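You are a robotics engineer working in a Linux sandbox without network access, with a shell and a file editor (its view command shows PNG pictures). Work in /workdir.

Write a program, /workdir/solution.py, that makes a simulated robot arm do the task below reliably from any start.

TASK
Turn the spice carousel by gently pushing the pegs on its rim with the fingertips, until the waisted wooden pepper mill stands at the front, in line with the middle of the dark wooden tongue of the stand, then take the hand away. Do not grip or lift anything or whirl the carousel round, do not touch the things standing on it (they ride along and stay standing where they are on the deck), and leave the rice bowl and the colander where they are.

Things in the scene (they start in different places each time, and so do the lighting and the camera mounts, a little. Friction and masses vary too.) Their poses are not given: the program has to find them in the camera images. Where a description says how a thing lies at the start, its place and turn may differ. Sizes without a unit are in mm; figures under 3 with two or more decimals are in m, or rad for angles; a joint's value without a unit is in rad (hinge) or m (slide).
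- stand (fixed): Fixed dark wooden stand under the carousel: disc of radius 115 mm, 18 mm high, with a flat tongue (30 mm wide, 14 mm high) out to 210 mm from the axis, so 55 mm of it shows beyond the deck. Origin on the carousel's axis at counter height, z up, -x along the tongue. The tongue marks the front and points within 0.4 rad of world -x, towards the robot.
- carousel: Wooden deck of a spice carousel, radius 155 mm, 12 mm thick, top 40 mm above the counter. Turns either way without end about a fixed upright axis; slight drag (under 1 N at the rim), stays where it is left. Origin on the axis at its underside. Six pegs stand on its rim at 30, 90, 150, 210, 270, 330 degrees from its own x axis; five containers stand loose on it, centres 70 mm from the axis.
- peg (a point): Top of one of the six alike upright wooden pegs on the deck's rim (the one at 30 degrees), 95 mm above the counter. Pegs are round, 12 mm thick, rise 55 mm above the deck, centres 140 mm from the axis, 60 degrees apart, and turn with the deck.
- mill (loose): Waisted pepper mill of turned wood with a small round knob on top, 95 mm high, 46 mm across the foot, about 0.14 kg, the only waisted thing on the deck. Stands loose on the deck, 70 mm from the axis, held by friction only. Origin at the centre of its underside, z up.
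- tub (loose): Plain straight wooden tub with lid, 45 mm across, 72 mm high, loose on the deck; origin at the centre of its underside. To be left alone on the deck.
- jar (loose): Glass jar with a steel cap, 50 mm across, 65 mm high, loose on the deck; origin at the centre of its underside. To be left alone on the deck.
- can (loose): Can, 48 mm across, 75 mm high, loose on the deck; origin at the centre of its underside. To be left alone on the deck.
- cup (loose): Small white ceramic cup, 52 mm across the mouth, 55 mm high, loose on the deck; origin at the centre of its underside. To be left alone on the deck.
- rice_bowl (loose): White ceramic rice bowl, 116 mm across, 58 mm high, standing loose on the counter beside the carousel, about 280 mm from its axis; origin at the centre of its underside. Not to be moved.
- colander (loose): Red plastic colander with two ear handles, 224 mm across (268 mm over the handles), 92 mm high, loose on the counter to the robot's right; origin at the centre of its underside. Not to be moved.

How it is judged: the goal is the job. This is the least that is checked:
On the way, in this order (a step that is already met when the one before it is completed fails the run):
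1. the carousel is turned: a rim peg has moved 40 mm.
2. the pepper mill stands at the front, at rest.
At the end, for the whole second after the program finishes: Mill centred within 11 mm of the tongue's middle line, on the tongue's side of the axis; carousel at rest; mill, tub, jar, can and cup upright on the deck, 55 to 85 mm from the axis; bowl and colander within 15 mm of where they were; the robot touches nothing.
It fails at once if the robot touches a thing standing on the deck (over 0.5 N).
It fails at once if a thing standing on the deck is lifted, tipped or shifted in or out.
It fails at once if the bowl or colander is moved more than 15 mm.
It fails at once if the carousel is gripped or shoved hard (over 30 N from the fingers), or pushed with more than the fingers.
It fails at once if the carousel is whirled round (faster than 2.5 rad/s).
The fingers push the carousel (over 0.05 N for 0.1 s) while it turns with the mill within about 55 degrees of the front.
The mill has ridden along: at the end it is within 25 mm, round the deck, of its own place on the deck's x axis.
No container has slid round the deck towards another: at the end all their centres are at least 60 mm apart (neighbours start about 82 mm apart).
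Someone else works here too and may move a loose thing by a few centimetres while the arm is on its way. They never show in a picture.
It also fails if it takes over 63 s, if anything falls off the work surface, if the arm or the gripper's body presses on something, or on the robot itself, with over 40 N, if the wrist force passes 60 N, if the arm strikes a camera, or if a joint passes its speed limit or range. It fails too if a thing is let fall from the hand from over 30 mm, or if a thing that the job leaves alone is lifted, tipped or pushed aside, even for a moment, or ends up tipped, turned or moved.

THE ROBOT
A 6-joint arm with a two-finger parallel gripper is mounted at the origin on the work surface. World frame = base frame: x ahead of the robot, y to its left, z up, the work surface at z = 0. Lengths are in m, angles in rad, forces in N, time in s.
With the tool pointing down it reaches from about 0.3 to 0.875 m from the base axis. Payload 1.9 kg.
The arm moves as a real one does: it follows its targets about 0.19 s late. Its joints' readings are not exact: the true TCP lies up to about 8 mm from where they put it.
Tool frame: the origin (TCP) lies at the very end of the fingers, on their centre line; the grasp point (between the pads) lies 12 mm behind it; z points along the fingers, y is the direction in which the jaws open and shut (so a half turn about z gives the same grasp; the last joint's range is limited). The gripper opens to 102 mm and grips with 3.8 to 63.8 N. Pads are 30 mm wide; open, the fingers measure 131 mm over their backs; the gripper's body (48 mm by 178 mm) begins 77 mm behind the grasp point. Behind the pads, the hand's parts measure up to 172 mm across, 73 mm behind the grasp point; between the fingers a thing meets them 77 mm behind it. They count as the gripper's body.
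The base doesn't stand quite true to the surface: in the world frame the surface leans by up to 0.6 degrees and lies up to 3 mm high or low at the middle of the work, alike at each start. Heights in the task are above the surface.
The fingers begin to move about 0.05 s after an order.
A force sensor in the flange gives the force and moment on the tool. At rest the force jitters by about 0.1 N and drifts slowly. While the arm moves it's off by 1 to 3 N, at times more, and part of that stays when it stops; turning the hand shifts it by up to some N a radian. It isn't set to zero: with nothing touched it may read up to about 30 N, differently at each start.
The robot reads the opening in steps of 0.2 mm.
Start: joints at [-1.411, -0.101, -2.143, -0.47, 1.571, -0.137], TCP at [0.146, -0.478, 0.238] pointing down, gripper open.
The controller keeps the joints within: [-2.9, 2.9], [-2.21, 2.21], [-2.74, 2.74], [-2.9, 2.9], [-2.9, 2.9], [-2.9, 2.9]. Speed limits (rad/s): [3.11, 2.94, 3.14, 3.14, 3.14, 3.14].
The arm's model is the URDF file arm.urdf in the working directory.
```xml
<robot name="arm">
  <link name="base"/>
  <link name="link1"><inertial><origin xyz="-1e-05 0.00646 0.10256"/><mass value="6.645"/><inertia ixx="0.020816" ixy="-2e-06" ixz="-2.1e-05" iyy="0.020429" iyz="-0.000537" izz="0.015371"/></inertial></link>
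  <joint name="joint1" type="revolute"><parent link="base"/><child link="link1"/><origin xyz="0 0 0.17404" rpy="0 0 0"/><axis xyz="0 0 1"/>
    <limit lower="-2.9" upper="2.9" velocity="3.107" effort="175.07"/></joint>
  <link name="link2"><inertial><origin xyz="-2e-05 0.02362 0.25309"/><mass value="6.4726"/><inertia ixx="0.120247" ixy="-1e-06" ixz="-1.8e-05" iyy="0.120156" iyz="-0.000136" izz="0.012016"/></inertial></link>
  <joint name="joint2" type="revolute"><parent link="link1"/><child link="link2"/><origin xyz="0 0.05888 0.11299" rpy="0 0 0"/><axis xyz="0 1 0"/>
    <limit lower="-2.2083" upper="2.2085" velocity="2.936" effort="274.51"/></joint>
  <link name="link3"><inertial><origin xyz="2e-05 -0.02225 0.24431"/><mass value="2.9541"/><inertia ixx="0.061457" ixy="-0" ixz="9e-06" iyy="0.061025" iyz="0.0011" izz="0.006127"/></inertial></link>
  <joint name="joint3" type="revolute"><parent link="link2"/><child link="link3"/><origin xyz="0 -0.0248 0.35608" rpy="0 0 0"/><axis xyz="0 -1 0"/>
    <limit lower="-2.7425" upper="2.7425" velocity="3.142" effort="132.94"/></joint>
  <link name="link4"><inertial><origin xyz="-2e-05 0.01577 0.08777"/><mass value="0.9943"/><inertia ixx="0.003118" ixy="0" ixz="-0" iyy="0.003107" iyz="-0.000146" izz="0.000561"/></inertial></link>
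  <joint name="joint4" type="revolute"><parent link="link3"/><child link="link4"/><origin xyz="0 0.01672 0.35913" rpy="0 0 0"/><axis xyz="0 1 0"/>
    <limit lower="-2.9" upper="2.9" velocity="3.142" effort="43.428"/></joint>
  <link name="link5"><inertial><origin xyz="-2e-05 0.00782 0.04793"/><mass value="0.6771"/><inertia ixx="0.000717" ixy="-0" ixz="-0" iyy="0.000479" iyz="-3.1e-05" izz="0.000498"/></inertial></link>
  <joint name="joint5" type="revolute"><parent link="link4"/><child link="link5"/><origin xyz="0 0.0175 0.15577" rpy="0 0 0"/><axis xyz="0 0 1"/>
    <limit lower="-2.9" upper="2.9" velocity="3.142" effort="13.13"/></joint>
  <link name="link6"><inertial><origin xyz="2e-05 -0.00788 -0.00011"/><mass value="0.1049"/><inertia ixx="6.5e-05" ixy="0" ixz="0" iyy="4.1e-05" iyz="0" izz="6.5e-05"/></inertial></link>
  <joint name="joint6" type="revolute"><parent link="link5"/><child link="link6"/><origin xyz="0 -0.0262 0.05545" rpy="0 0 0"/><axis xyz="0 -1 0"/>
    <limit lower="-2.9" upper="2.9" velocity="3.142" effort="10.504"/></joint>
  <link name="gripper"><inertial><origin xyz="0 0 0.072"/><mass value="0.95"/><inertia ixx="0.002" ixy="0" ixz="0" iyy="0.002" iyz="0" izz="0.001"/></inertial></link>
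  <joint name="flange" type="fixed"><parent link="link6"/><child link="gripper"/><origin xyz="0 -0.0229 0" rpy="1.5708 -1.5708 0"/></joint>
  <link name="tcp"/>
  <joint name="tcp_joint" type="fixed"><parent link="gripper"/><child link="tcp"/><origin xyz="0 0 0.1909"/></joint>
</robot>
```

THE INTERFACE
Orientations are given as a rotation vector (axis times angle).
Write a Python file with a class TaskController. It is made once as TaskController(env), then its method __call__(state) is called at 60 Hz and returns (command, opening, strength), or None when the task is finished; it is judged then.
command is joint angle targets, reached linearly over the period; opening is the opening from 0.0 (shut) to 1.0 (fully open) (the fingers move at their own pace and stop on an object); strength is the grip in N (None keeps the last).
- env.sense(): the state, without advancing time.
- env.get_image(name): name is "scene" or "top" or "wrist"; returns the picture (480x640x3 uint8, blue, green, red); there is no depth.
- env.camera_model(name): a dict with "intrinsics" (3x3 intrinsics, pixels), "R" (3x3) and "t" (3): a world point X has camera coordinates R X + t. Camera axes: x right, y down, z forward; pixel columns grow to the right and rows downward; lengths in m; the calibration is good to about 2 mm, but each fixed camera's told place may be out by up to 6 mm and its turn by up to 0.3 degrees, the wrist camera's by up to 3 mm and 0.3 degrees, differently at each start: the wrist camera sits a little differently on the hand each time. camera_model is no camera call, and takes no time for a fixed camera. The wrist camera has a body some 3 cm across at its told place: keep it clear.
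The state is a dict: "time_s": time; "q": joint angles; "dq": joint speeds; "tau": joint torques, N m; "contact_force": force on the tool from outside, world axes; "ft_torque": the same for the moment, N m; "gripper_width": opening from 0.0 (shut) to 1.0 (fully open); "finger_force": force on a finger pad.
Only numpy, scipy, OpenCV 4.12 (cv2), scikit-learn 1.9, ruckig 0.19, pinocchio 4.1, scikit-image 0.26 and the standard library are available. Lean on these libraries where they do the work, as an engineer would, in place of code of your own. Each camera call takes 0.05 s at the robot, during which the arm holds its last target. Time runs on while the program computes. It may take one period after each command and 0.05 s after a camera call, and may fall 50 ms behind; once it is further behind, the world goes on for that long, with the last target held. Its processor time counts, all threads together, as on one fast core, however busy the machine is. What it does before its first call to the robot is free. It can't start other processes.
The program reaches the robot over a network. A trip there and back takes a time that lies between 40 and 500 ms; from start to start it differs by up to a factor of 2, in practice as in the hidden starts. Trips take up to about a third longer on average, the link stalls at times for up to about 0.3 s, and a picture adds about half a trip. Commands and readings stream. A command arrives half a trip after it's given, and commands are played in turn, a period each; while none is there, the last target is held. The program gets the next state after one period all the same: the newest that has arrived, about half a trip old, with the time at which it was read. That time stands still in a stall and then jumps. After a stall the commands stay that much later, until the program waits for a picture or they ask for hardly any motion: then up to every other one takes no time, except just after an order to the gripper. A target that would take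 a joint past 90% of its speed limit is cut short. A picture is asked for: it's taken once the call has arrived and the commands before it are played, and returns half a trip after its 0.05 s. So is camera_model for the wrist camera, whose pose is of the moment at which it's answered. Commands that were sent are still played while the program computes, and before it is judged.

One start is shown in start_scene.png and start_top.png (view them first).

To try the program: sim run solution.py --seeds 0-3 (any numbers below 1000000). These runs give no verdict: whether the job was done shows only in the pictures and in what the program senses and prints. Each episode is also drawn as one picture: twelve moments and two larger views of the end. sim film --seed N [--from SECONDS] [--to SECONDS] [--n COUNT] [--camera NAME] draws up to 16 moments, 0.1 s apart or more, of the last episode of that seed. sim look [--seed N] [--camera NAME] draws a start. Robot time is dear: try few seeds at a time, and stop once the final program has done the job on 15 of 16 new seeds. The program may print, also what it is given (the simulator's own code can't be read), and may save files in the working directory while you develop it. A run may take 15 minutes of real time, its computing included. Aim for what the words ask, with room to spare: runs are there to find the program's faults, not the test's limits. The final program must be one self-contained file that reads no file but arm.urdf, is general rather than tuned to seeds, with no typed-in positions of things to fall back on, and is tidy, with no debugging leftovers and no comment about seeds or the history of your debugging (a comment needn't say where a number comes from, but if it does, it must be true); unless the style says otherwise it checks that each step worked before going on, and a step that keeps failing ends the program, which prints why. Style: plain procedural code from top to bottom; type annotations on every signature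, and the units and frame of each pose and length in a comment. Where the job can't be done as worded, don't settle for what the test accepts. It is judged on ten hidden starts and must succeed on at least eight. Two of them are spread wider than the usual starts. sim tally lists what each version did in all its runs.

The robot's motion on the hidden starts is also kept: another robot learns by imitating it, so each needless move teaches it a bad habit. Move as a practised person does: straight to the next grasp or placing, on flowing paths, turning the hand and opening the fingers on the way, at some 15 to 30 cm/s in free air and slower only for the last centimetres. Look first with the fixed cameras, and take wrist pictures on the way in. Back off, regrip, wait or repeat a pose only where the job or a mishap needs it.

View /workdir/start_scene.png

View /workdir/start_top.png

```bash
cd /workdir; ls -la; cat arm.urdf | head -50; sim --help; nproc
```

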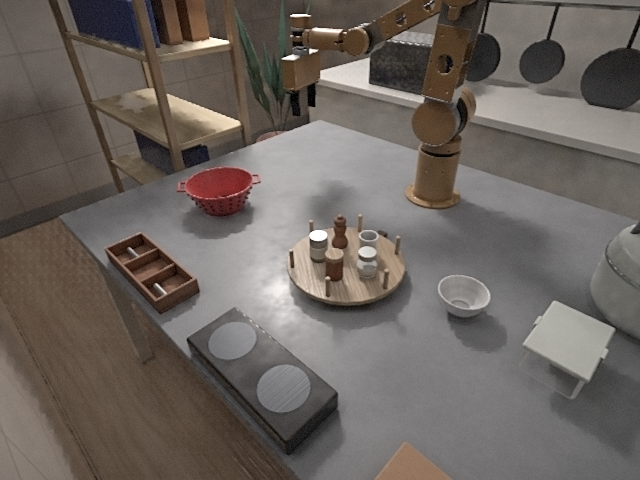

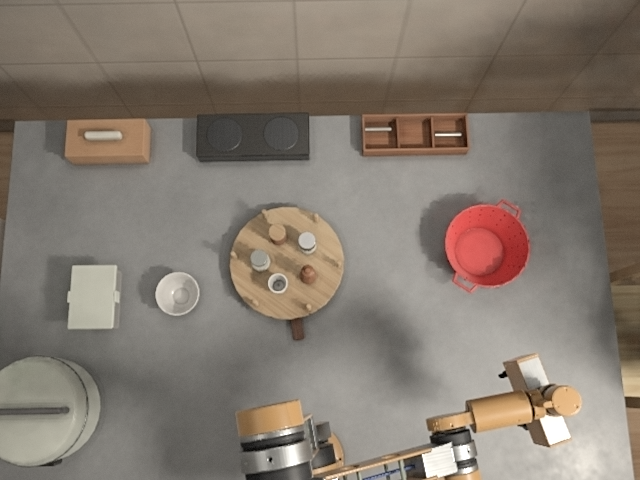

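```text
total 800
drwxr-xr-x  3 agent agent   4096 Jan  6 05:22 .
drwxr-xr-x 23 root  root    4096 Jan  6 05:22 ..
-rw-r--r--  1 agent agent   3054 Jan  1  1970 arm.urdf
drwxr-xr-x  2 agent agent   4096 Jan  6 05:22 pics
-rw-r--r--  1 agent agent 431369 Jan  1  1970 start_scene.png
-rw-r--r--  1 agent agent 366505 Jan  1  1970 start_top.png
<robot name="arm">
  <link name="base"/>
  <link name="link1"><inertial><origin xyz="-1e-05 0.00646 0.10256"/><mass value="6.645"/><inertia ixx="0.020816" ixy="-2e-06" ixz="-2.1e-05" iyy="0.020429" iyz="-0.000537" izz="0.015371"/></inertial></link>
  <joint name="joint1" type="revolute"><parent link="base"/><child link="link1"/><origin xyz="0 0 0.17404" rpy="0 0 0"/><axis xyz="0 0 1"/>
    <limit lower="-2.9" upper="2.9" velocity="3.107" effort="175.07"/></joint>
  <link name="link2"><inertial><origin xyz="-2e-05 0.02362 0.25309"/><mass value="6.4726"/><inertia ixx="0.120247" ixy="-1e-06" ixz="-1.8e-05" iyy="0.120156" iyz="-0.000136" izz="0.012016"/></inertial></link>
  <joint name="joint2" type="revolute"><parent link="link1"/><child link="link2"/><origin xyz="0 0.05888 0.11299" rpy="0 0 0"/><axis xyz="0 1 0"/>
    <limit lower="-2.2083" upper="2.2085" velocity="2.936" effort="274.51"/></joint>
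  <link name="link3"><inertial><origin xyz="2e-05 -0.02225 0.24431"/><mass value="2.9541"/><inertia ixx="0.061457" ixy="-0" ixz="9e-06" iyy="0.061025" iyz="0.0011" izz="0.006127"/></inertial></link>
  <joint name="joint3" type="revolute"><parent link="link2"/><child link="link3"/><origin xyz="0 -0.0248 0.35608" rpy="0 0 0"/><axis xyz="0 -1 0"/>
    <limit lower="-2.7425" upper="2.7425" velocity="3.142" effort="132.94"/></joint>
  <link name="link4"><inertial><origin xyz="-2e-05 0.01577 0.08777"/><mass value="0.9943"/><inertia ixx="0.003118" ixy="0" ixz="-0" iyy="0.003107" iyz="-0.000146" izz="0.000561"/></inertial></link>
  <joint name="joint4" type="revolute"><parent link="link3"/><child link="link4"/><origin xyz="0 0.01672 0.35913" rpy="0 0 0"/><axis xyz="0 1 0"/>
    <limit lower="-2.9" upper="2.9" velocity="3.142" effort="43.428"/></joint>
  <link name="link5"><inertial><origin xyz="-2e-05 0.00782 0.04793"/><mass value="0.6771"/><inertia ixx="0.000717" ixy="-0" ixz="-0" iyy="0.000479" iyz="-3.1e-05" izz="0.000498"/></inertial></link>
  <joint name="joint5" type="revolute"><parent link="link4"/><child link="link5"/><origin xyz="0 0.0175 0.15577" rpy="0 0 0"/><axis xyz="0 0 1"/>
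    <limit lower="-2.9" upper="2.9" velocity="3.142" effort="13.13"/></joint>
  <link name="link6"><inertial><origin xyz="2e-05 -0.00788 -0.00011"/><mass value="0.1049"/><inertia ixx="6.5e-05" ixy="0" ixz="0" iyy="4.1e-05" iyz="0" izz="6.5e-05"/></inertial></link>
  <joint name="joint6" type="revolute"><parent link="link5"/><child link="link6"/><origin xyz="0 -0.0262 0.05545" rpy="0 0 0"/><axis xyz="0 -1 0"/>
    <limit lower="-2.9" upper="2.9" velocity="3.142" effort="10.504"/></joint>
  <link name="gripper"><inertial><origin xyz="0 0 0.072"/><mass value="0.95"/><inertia ixx="0.002" ixy="0" ixz="0" iyy="0.002" iyz="0" izz="0.001"/></inertial></link>
  <joint name="flange" type="fixed"><parent link="link6"/><child link="gripper"/><origin xyz="0 -0.0229 0" rpy="1.5708 -1.5708 0"/></joint>
  <link name="tcp"/>
  <joint name="tcp_joint" type="fixed"><parent link="gripper"/><child link="tcp"/><origin xyz="0 0 0.1909"/></joint>
</robot>usage: sim [-h] {run,look,film,tally} ...

positional arguments:
  {run,look,film,tally}

options:
  -h, --help            show this help message and exit
4
```

```bash
cd /workdir; for c in run look film tally; do sim $c --help; done; ls pics; sim look --seed 1; ls -la pics; python3 -c "import cv2,pinocchio,ruckig,matplotlib;print('ok')"
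```

```text
usage: sim run [-h] [--seeds SEEDS] [--film] program

positional arguments:
  program

options:
  -h, --help     show this help message and exit
  --seeds SEEDS
  --film
usage: sim look [-h] [--seed SEED] [--camera CAMERA]

options:
  -h, --help       show this help message and exit
  --seed SEED
  --camera CAMERA
usage: sim film [-h] [--seed SEED] [--from START] [--to STOP] [--n N]
                [--camera CAMERA]

options:
  -h, --help       show this help message and exit
  --seed SEED
  --from START
  --to STOP
  --n N
  --camera CAMERA
usage: sim tally [-h] [program]

positional arguments:
  program

options:
  -h, --help  show this help message and exit
picture: /workdir/pics/look_1.png
total 420
drwxr-xr-x 2 agent agent   4096 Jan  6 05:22 .
drwxr-xr-x 3 agent agent   4096 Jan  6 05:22 ..
-rw-r--r-- 1 agent agent 420756 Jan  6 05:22 look_1.png
Traceback (most recent call last):
  File "<string>", line 1, in <module>
    import cv2,pinocchio,ruckig,matplotlib;print('ok')
    ^^^^^^^^^^^^^^^^^^^^^^^^^^^^^^^^^^^^^^
ModuleNotFoundError: No module named 'matplotlib'
```

```bash
cd /workdir; for s in 1 2 3 4 5 6 7 8; do sim look --seed $s --camera top; mv pics/look_$s*.png pics/lt_$s.png;  sim look --seed $s --camera scene; mv pics/look_$s*.png pics/ls_$s.png; done; sim look --seed 1 --camera wrist; ls pics; python3 -c "
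import cv2,numpy as np
for p in ['lt','ls']:
    ims=[cv2.imread(f'pics/{p}_{s}.png') for s in range(1,9)]
    print(ims[0].shape)
    cv2.imwrite(f'pics/{p}_all.png',np.vstack([np.hstack(ims[i:i+3]) for i in (0,3)]))
"
```

```text
picture: /workdir/pics/look_2.png
picture: /workdir/pics/look_3.png
picture: /workdir/pics/look_4.png
picture: /workdir/pics/look_5.png
picture: /workdir/pics/look_6.png
picture: /workdir/pics/look_7.png
picture: /workdir/pics/look_8.png
picture: /workdir/pics/look_9.png
picture: /workdir/pics/look_10.png
picture: /workdir/pics/look_11.png
picture: /workdir/pics/look_12.png
picture: /workdir/pics/look_13.png
picture: /workdir/pics/look_14.png
picture: /workdir/pics/look_15.png
picture: /workdir/pics/look_16.png
picture: /workdir/pics/look_17.png
picture: /workdir/pics/look_18.png
look_10.png
look_11.png
look_12.png
look_13.png
look_14.png
look_15.png
look_16.png
look_17.png
look_18.png
look_9.png
lt_1.png
lt_2.png
lt_3.png
lt_4.png
lt_5.png
lt_6.png
lt_7.png
lt_8.png
(480, 640, 3)
mv: cannot stat 'pics/look_1*.png': No such file or directory
mv: cannot stat 'pics/look_2*.png': No such file or directory
mv: cannot stat 'pics/look_3*.png': No such file or directory
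mv: cannot stat 'pics/look_4*.png': No such file or directory
mv: cannot stat 'pics/look_5*.png': No such file or directory
mv: cannot stat 'pics/look_6*.png': No such file or directory
mv: cannot stat 'pics/look_7*.png': No such file or directory
mv: cannot stat 'pics/look_8*.png': No such file or directory
[ WARN:0@0.172] global loadsave.cpp:275 findDecoder imread_('pics/ls_1.png'): can't open/read file: check file path/integrity
[ WARN:0@0.172] global loadsave.cpp:275 findDecoder imread_('pics/ls_2.png'): can't open/read file: check file path/integrity
[ WARN:0@0.172] global loadsave.cpp:275 findDecoder imread_('pics/ls_3.png'): can't open/read file: check file path/integrity
[ WARN:0@0.172] global loadsave.cpp:275 findDecoder imread_('pics/ls_4.png'): can't open/read file: check file path/integrity
[ WARN:0@0.172] global loadsave.cpp:275 findDecoder imread_('pics/ls_5.png'): can't open/read file: check file path/integrity
[ WARN:0@0.172] global loadsave.cpp:275 findDecoder imread_('pics/ls_6.png'): can't open/read file: check file path/integrity
[ WARN:0@0.172] global loadsave.cpp:275 findDecoder imread_('pics/ls_7.png'): can't open/read file: check file path/integrity
[ WARN:0@0.172] global loadsave.cpp:275 findDecoder imread_('pics/ls_8.png'): can't open/read file: check file path/integrity
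Traceback (most recent call last):
  File "<string>", line 5, in <module>
    print(ims[0].shape)
          ^^^^^^^^^^^^
AttributeError: 'NoneType' object has no attribute 'shape'
```

```bash
cd /workdir; python3 -c "
import cv2,numpy as np
fs=[f'pics/lt_{s}.png' for s in range(1,9)]+[f'pics/look_{s}.png' for s in range(9,19)]
ims=[cv2.imread(f) for f in fs]
print([i.shape for i in ims])
cv2.imwrite('pics/a.png',np.vstack([np.hstack(ims[i:i+3]) for i in (0,3,6)]))
cv2.imwrite('pics/b.png',np.vstack([np.hstack(ims[i:i+3]) for i in (9,12,15)]))
"
```

View /workdir/pics/a.png

View /workdir/pics/b.png

```text
[(480, 640, 3), (480, 640, 3), (480, 640, 3), (480, 640, 3), (480, 640, 3), (480, 640, 3), (480, 640, 3), (480, 640, 3), (480, 640, 3), (480, 640, 3), (480, 640, 3), (480, 640, 3), (480, 640, 3), (480, 640, 3), (480, 640, 3), (480, 640, 3), (480, 640, 3), (480, 640, 3)]
```

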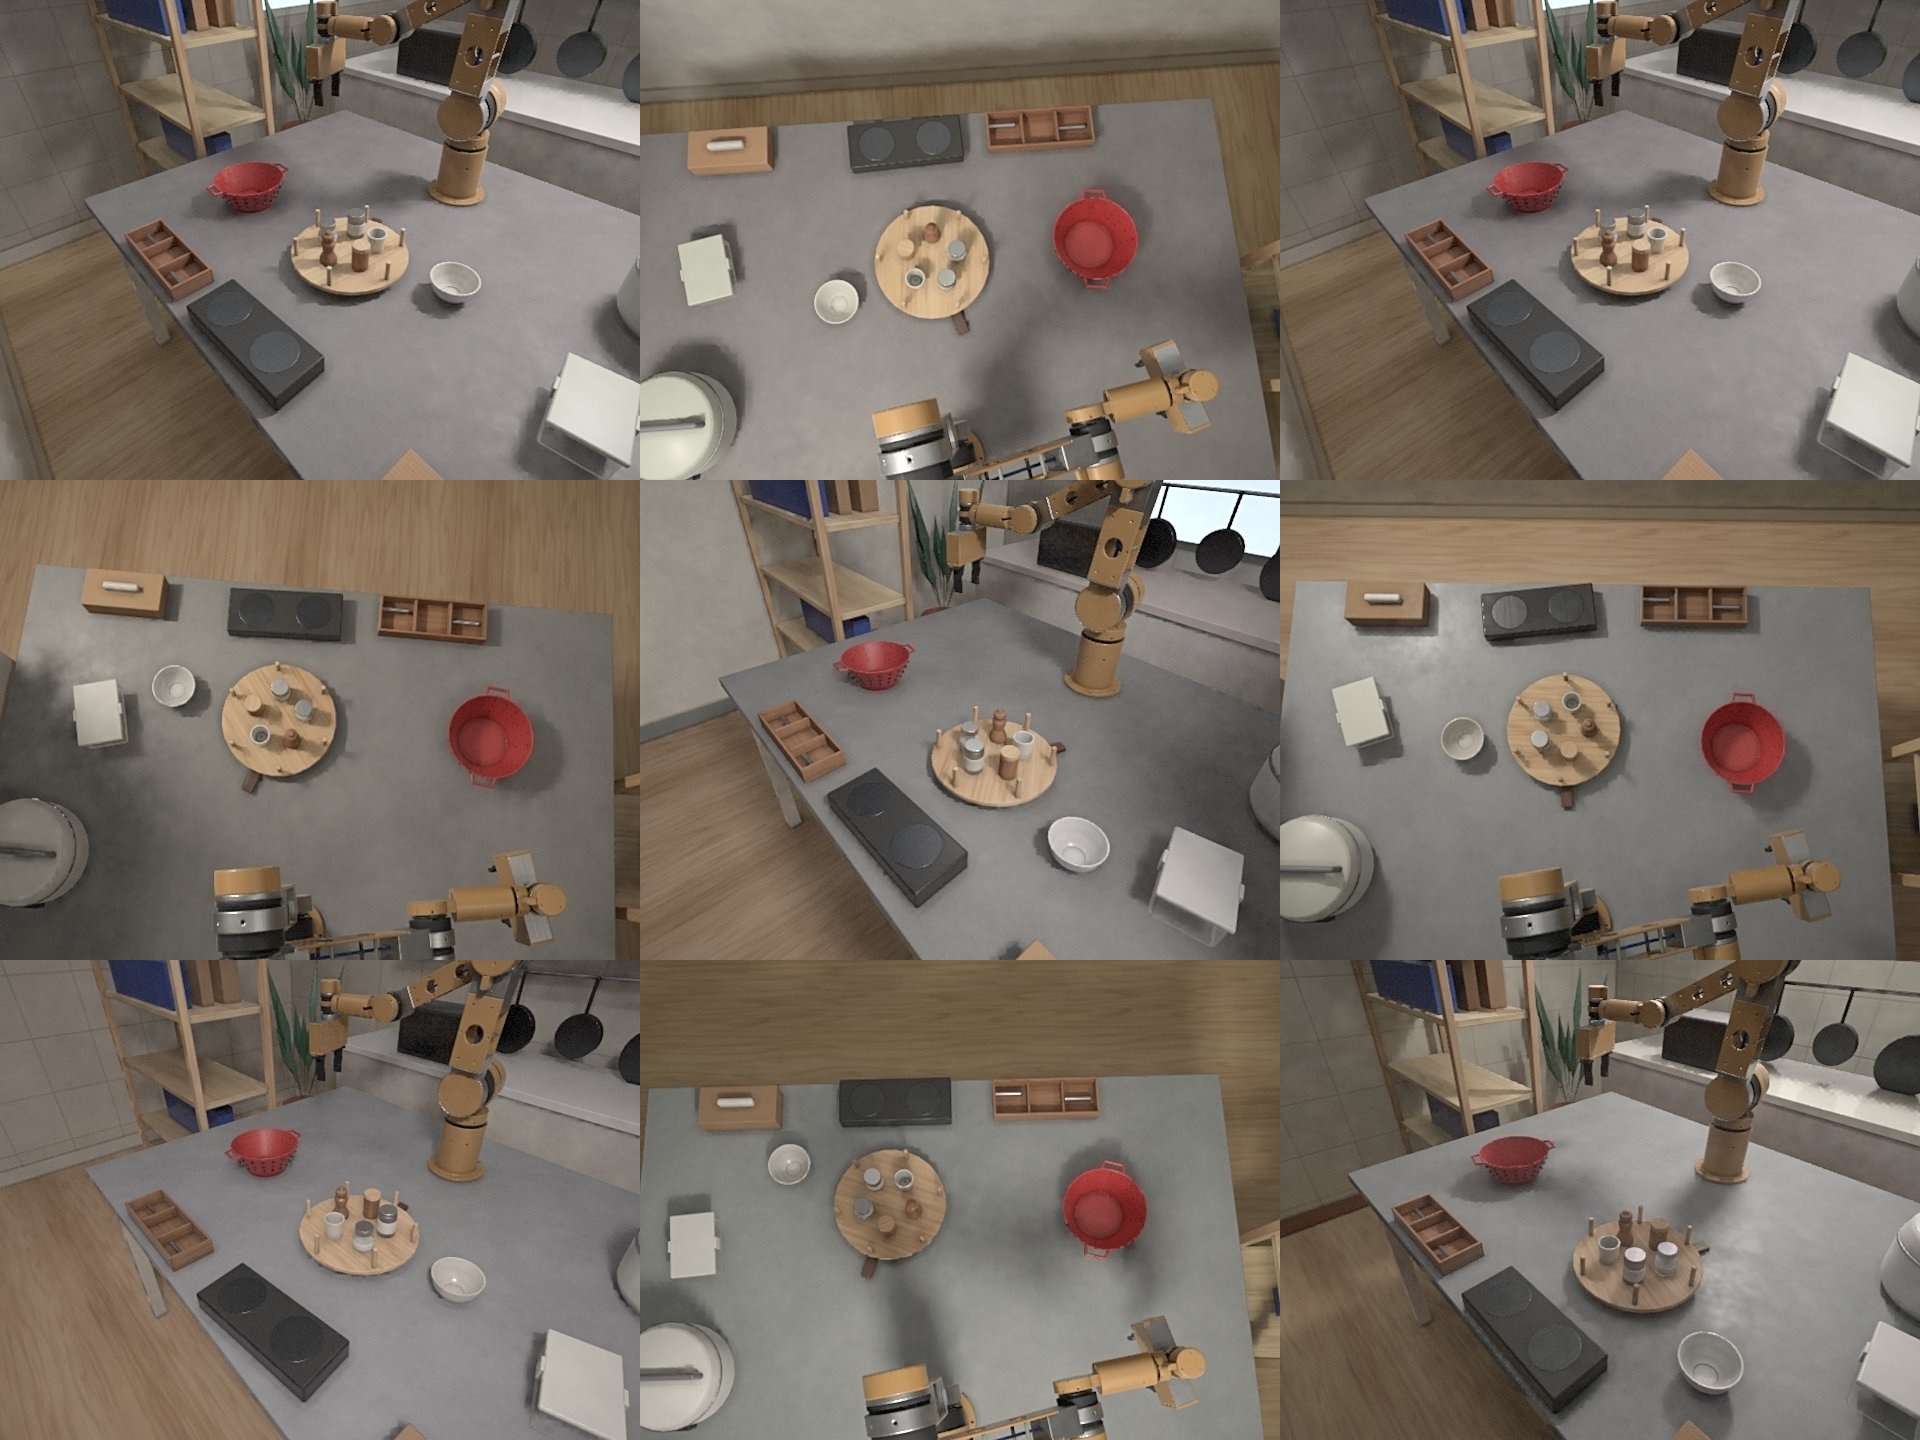

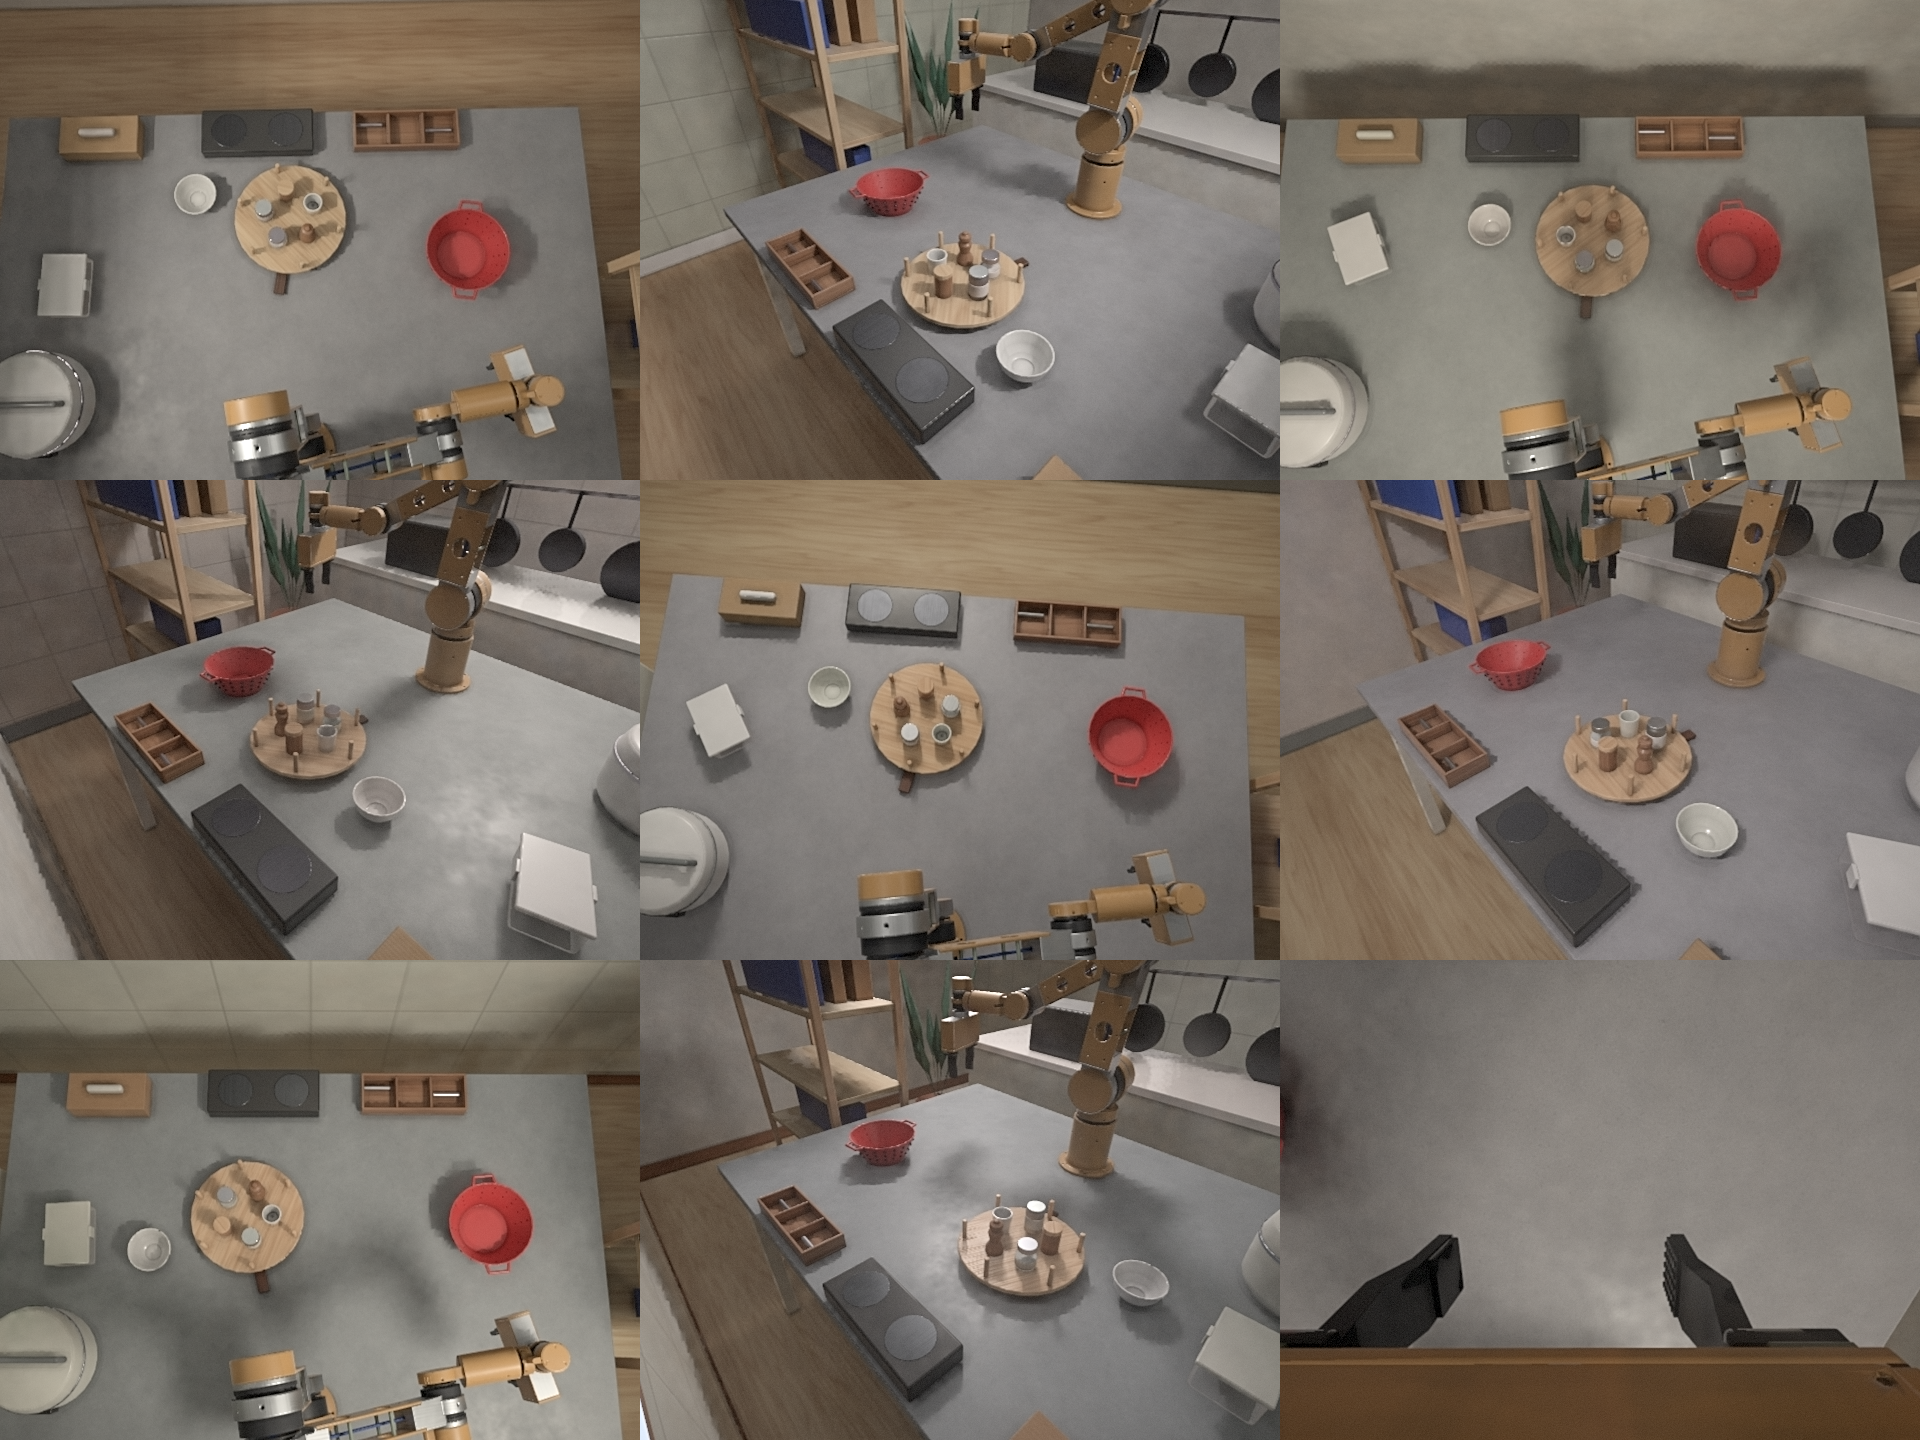

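```bash
cd /workdir; mkdir -p data dev; cat > dev/collect.py <<'E'
import pickle, time, os, numpy as np
class TaskController:
    def __init__(s, env): s.env=env
    def __call__(s, st):
        e=s.env; d={'state':st}
        for n in ('top','scene','wrist'):
            d[n]=(e.get_image(n), e.camera_model(n)); print(n, e.sense()['time_s'])
        k=len(os.listdir('data'))
        pickle.dump(d, open(f'data/s_{k:02d}_{time.time_ns()%100000}.pkl','wb'))
        np.set_printoptions(precision=4,suppress=True)
        for n in ('top','scene','wrist'):
            m=d[n][1]; print(n, np.array(m['intrinsics'])[[0,1,0,1],[0,1,2,2]], -np.array(m['R']).T@m['t'])
        return None
E
time sim run dev/collect.py --seeds 0-11; ls data
```

```text
seed 0: ran (1.71 s)
  peaks (forces smoothed over 0.04 s; joint_speed as a share of its limit): {'wrist_N': 0.03, 'joint_speed': 0.0}
  printed:
    top 0.1
    scene 0.2167
    wrist 0.3833
    top [639.8614 639.8614 314.8001 237.9416] [ 0.1707 -0.0354  1.7437]
    scene [395.8272 395.8272 318.9802 239.7703] [1.1194 0.5546 0.7016]
    wrist [367.9292 367.9292 320.0531 239.1112] [ 0.1537 -0.5595  0.4085]
seed 1: ran (1.81 s)
  peaks (forces smoothed over 0.04 s; joint_speed as a share of its limit): {'wrist_N': 0.03, 'joint_speed': 0.0}
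  printed:
    top 0.1167
    scene 0.2583
    wrist 0.475
    top [639.8614 639.8614 314.8001 237.9416] [ 0.1702 -0.0148  1.7255]
    scene [395.8272 395.8272 318.9802 239.7703] [1.1036 0.5753 0.7019]
    wrist [367.9292 367.9292 320.0531 239.1112] [ 0.1537 -0.5595  0.4085]
seed 2: ran (1.8 s)
  peaks (forces smoothed over 0.04 s; joint_speed as a share of its limit): {'wrist_N': 0.03, 'joint_speed': 0.0}
  printed:
    top 0.1167
    scene 0.2667
    wrist 0.475
    top [639.8614 639.8614 314.8001 237.9416] [ 0.168  -0.0434  1.7269]
    scene [395.8272 395.8272 318.9802 239.7703] [1.092  0.5808 0.6959]
    wrist [367.9292 367.9292 320.0531 239.1112] [ 0.1537 -0.5595  0.4085]
seed 3: ran (1.79 s)
  peaks (forces smoothed over 0.04 s; joint_speed as a share of its limit): {'wrist_N': 0.03, 'joint_speed': 0.0}
  printed:
    top 0.1167
    scene 0.25
    wrist 0.4667
    top [639.8614 639.8614 314.8001 237.9416] [ 0.1967 -0.0468  1.76  ]
    scene [395.8272 395.8272 318.9802 239.7703] [1.109  0.5806 0.6967]
    wrist [367.9292 367.9292 320.0531 239.1112] [ 0.1537 -0.5595  0.4085]
seed 4: ran (1.81 s)
  peaks (forces smoothed over 0.04 s; joint_speed as a share of its limit): {'wrist_N': 0.03, 'joint_speed': 0.0}
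  printed:
    top 0.1167
    scene 0.2667
    wrist 0.475
    top [639.8614 639.8614 314.8001 237.9416] [ 0.1867 -0.0438  1.7495]
    scene [395.8272 395.8272 318.9802 239.7703] [1.1325 0.5712 0.6911]
    wrist [367.9292 367.9292 320.0531 239.1112] [ 0.1537 -0.5595  0.4085]
seed 5: ran (1.78 s)
  peaks (forces smoothed over 0.04 s; joint_speed as a share of its limit): {'wrist_N': 0.03, 'joint_speed': 0.0}
  printed:
    top 0.1167
    scene 0.2583
    wrist 0.4583
    top [639.8614 639.8614 314.8001 237.9416] [ 0.1738 -0.0356  1.7571]
    scene [395.8272 395.8272 318.9802 239.7703] [1.1316 0.5758 0.6982]
    wrist [367.9292 367.9292 320.0531 239.1112] [ 0.1537 -0.5595  0.4085]
seed 6: ran (1.75 s)
  peaks (forces smoothed over 0.04 s; joint_speed as a share of its limit): {'wrist_N': 0.03, 'joint_speed': 0.0}
  printed:
    top 0.1083
    scene 0.2333
    wrist 0.425
    top [639.8614 639.8614 314.8001 237.9416] [ 0.1659 -0.0308  1.7237]
    scene [395.8272 395.8272 318.9802 239.7703] [1.1214 0.5826 0.7065]
    wrist [367.9292 367.9292 320.0531 239.1112] [ 0.1537 -0.5595  0.4085]
seed 7: ran (1.73 s)
  peaks (forces smoothed over 0.04 s; joint_speed as a share of its limit): {'wrist_N': 0.03, 'joint_speed': 0.0}
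  printed:
    top 0.1
    scene 0.2333
    wrist 0.4083
    top [639.8614 639.8614 314.8001 237.9416] [ 0.155  -0.0355  1.734 ]
    scene [395.8272 395.8272 318.9802 239.7703] [1.0947 0.5609 0.6767]
    wrist [367.9292 367.9292 320.0531 239.1112] [ 0.1537 -0.5595  0.4085]
seed 8: ran (1.81 s)
  peaks (forces smoothed over 0.04 s; joint_speed as a share of its limit): {'wrist_N': 0.03, 'joint_speed': 0.0}
  printed:
    top 0.1167
    scene 0.2583
    wrist 0.475
    top [639.8614 639.8614 314.8001 237.9416] [ 0.17   -0.0211  1.7599]
    scene [395.8272 395.8272 318.9802 239.7703] [1.1188 0.5936 0.6954]
    wrist [367.9292 367.9292 320.0531 239.1112] [ 0.1537 -0.5595  0.4085]
seed 9: ran (1.79 s)
  peaks (forces smoothed over 0.04 s; joint_speed as a share of its limit): {'wrist_N': 0.03, 'joint_speed': 0.0}
  printed:
    top 0.1167
    scene 0.2583
    wrist 0.4667
    top [639.8614 639.8614 314.8001 237.9416] [ 0.1848 -0.0405  1.7426]
    scene [395.8272 395.8272 318.9802 239.7703] [1.0906 0.5747 0.7047]
    wrist [367.9292 367.9292 320.0531 239.1112] [ 0.1537 -0.5595  0.4085]
seed 10: ran (1.84 s)
  peaks (forces smoothed over 0.04 s; joint_speed as a share of its limit): {'wrist_N': 0.03, 'joint_speed': 0.0}
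  printed:
    top 0.125
    scene 0.2833
    wrist 0.5083
    top [639.8614 639.8614 314.8001 237.9416] [ 0.1664 -0.0424  1.7464]
    scene [395.8272 395.8272 318.9802 239.7703] [1.1303 0.5678 0.6792]
    wrist [367.9292 367.9292 320.0531 239.1112] [ 0.1537 -0.5595  0.4085]
seed 11: ran (1.89 s)
  peaks (forces smoothed over 0.04 s; joint_speed as a share of its limit): {'wrist_N': 0.03, 'joint_speed': 0.0}
  printed:
    top 0.125
    scene 0.2917
    wrist 0.55
    top [639.8614 639.8614 314.8001 237.9416] [ 0.1813 -0.034   1.7599]
    scene [395.8272 395.8272 318.9802 239.7703] [1.1013 0.5696 0.7094]
    wrist [367.9292 367.9292 320.0531 239.1112] [ 0.1537 -0.5595  0.4085]
12 run
s_00_37932.pkl
s_01_61639.pkl
s_02_74562.pkl
s_03_3333.pkl
s_04_18046.pkl
s_05_37480.pkl
s_06_83756.pkl
s_07_75793.pkl
s_08_70815.pkl
s_09_68351.pkl
s_10_70028.pkl
s_11_68793.pkl

real	0m11.023s
user	0m0.032s
sys	0m0.004s
```

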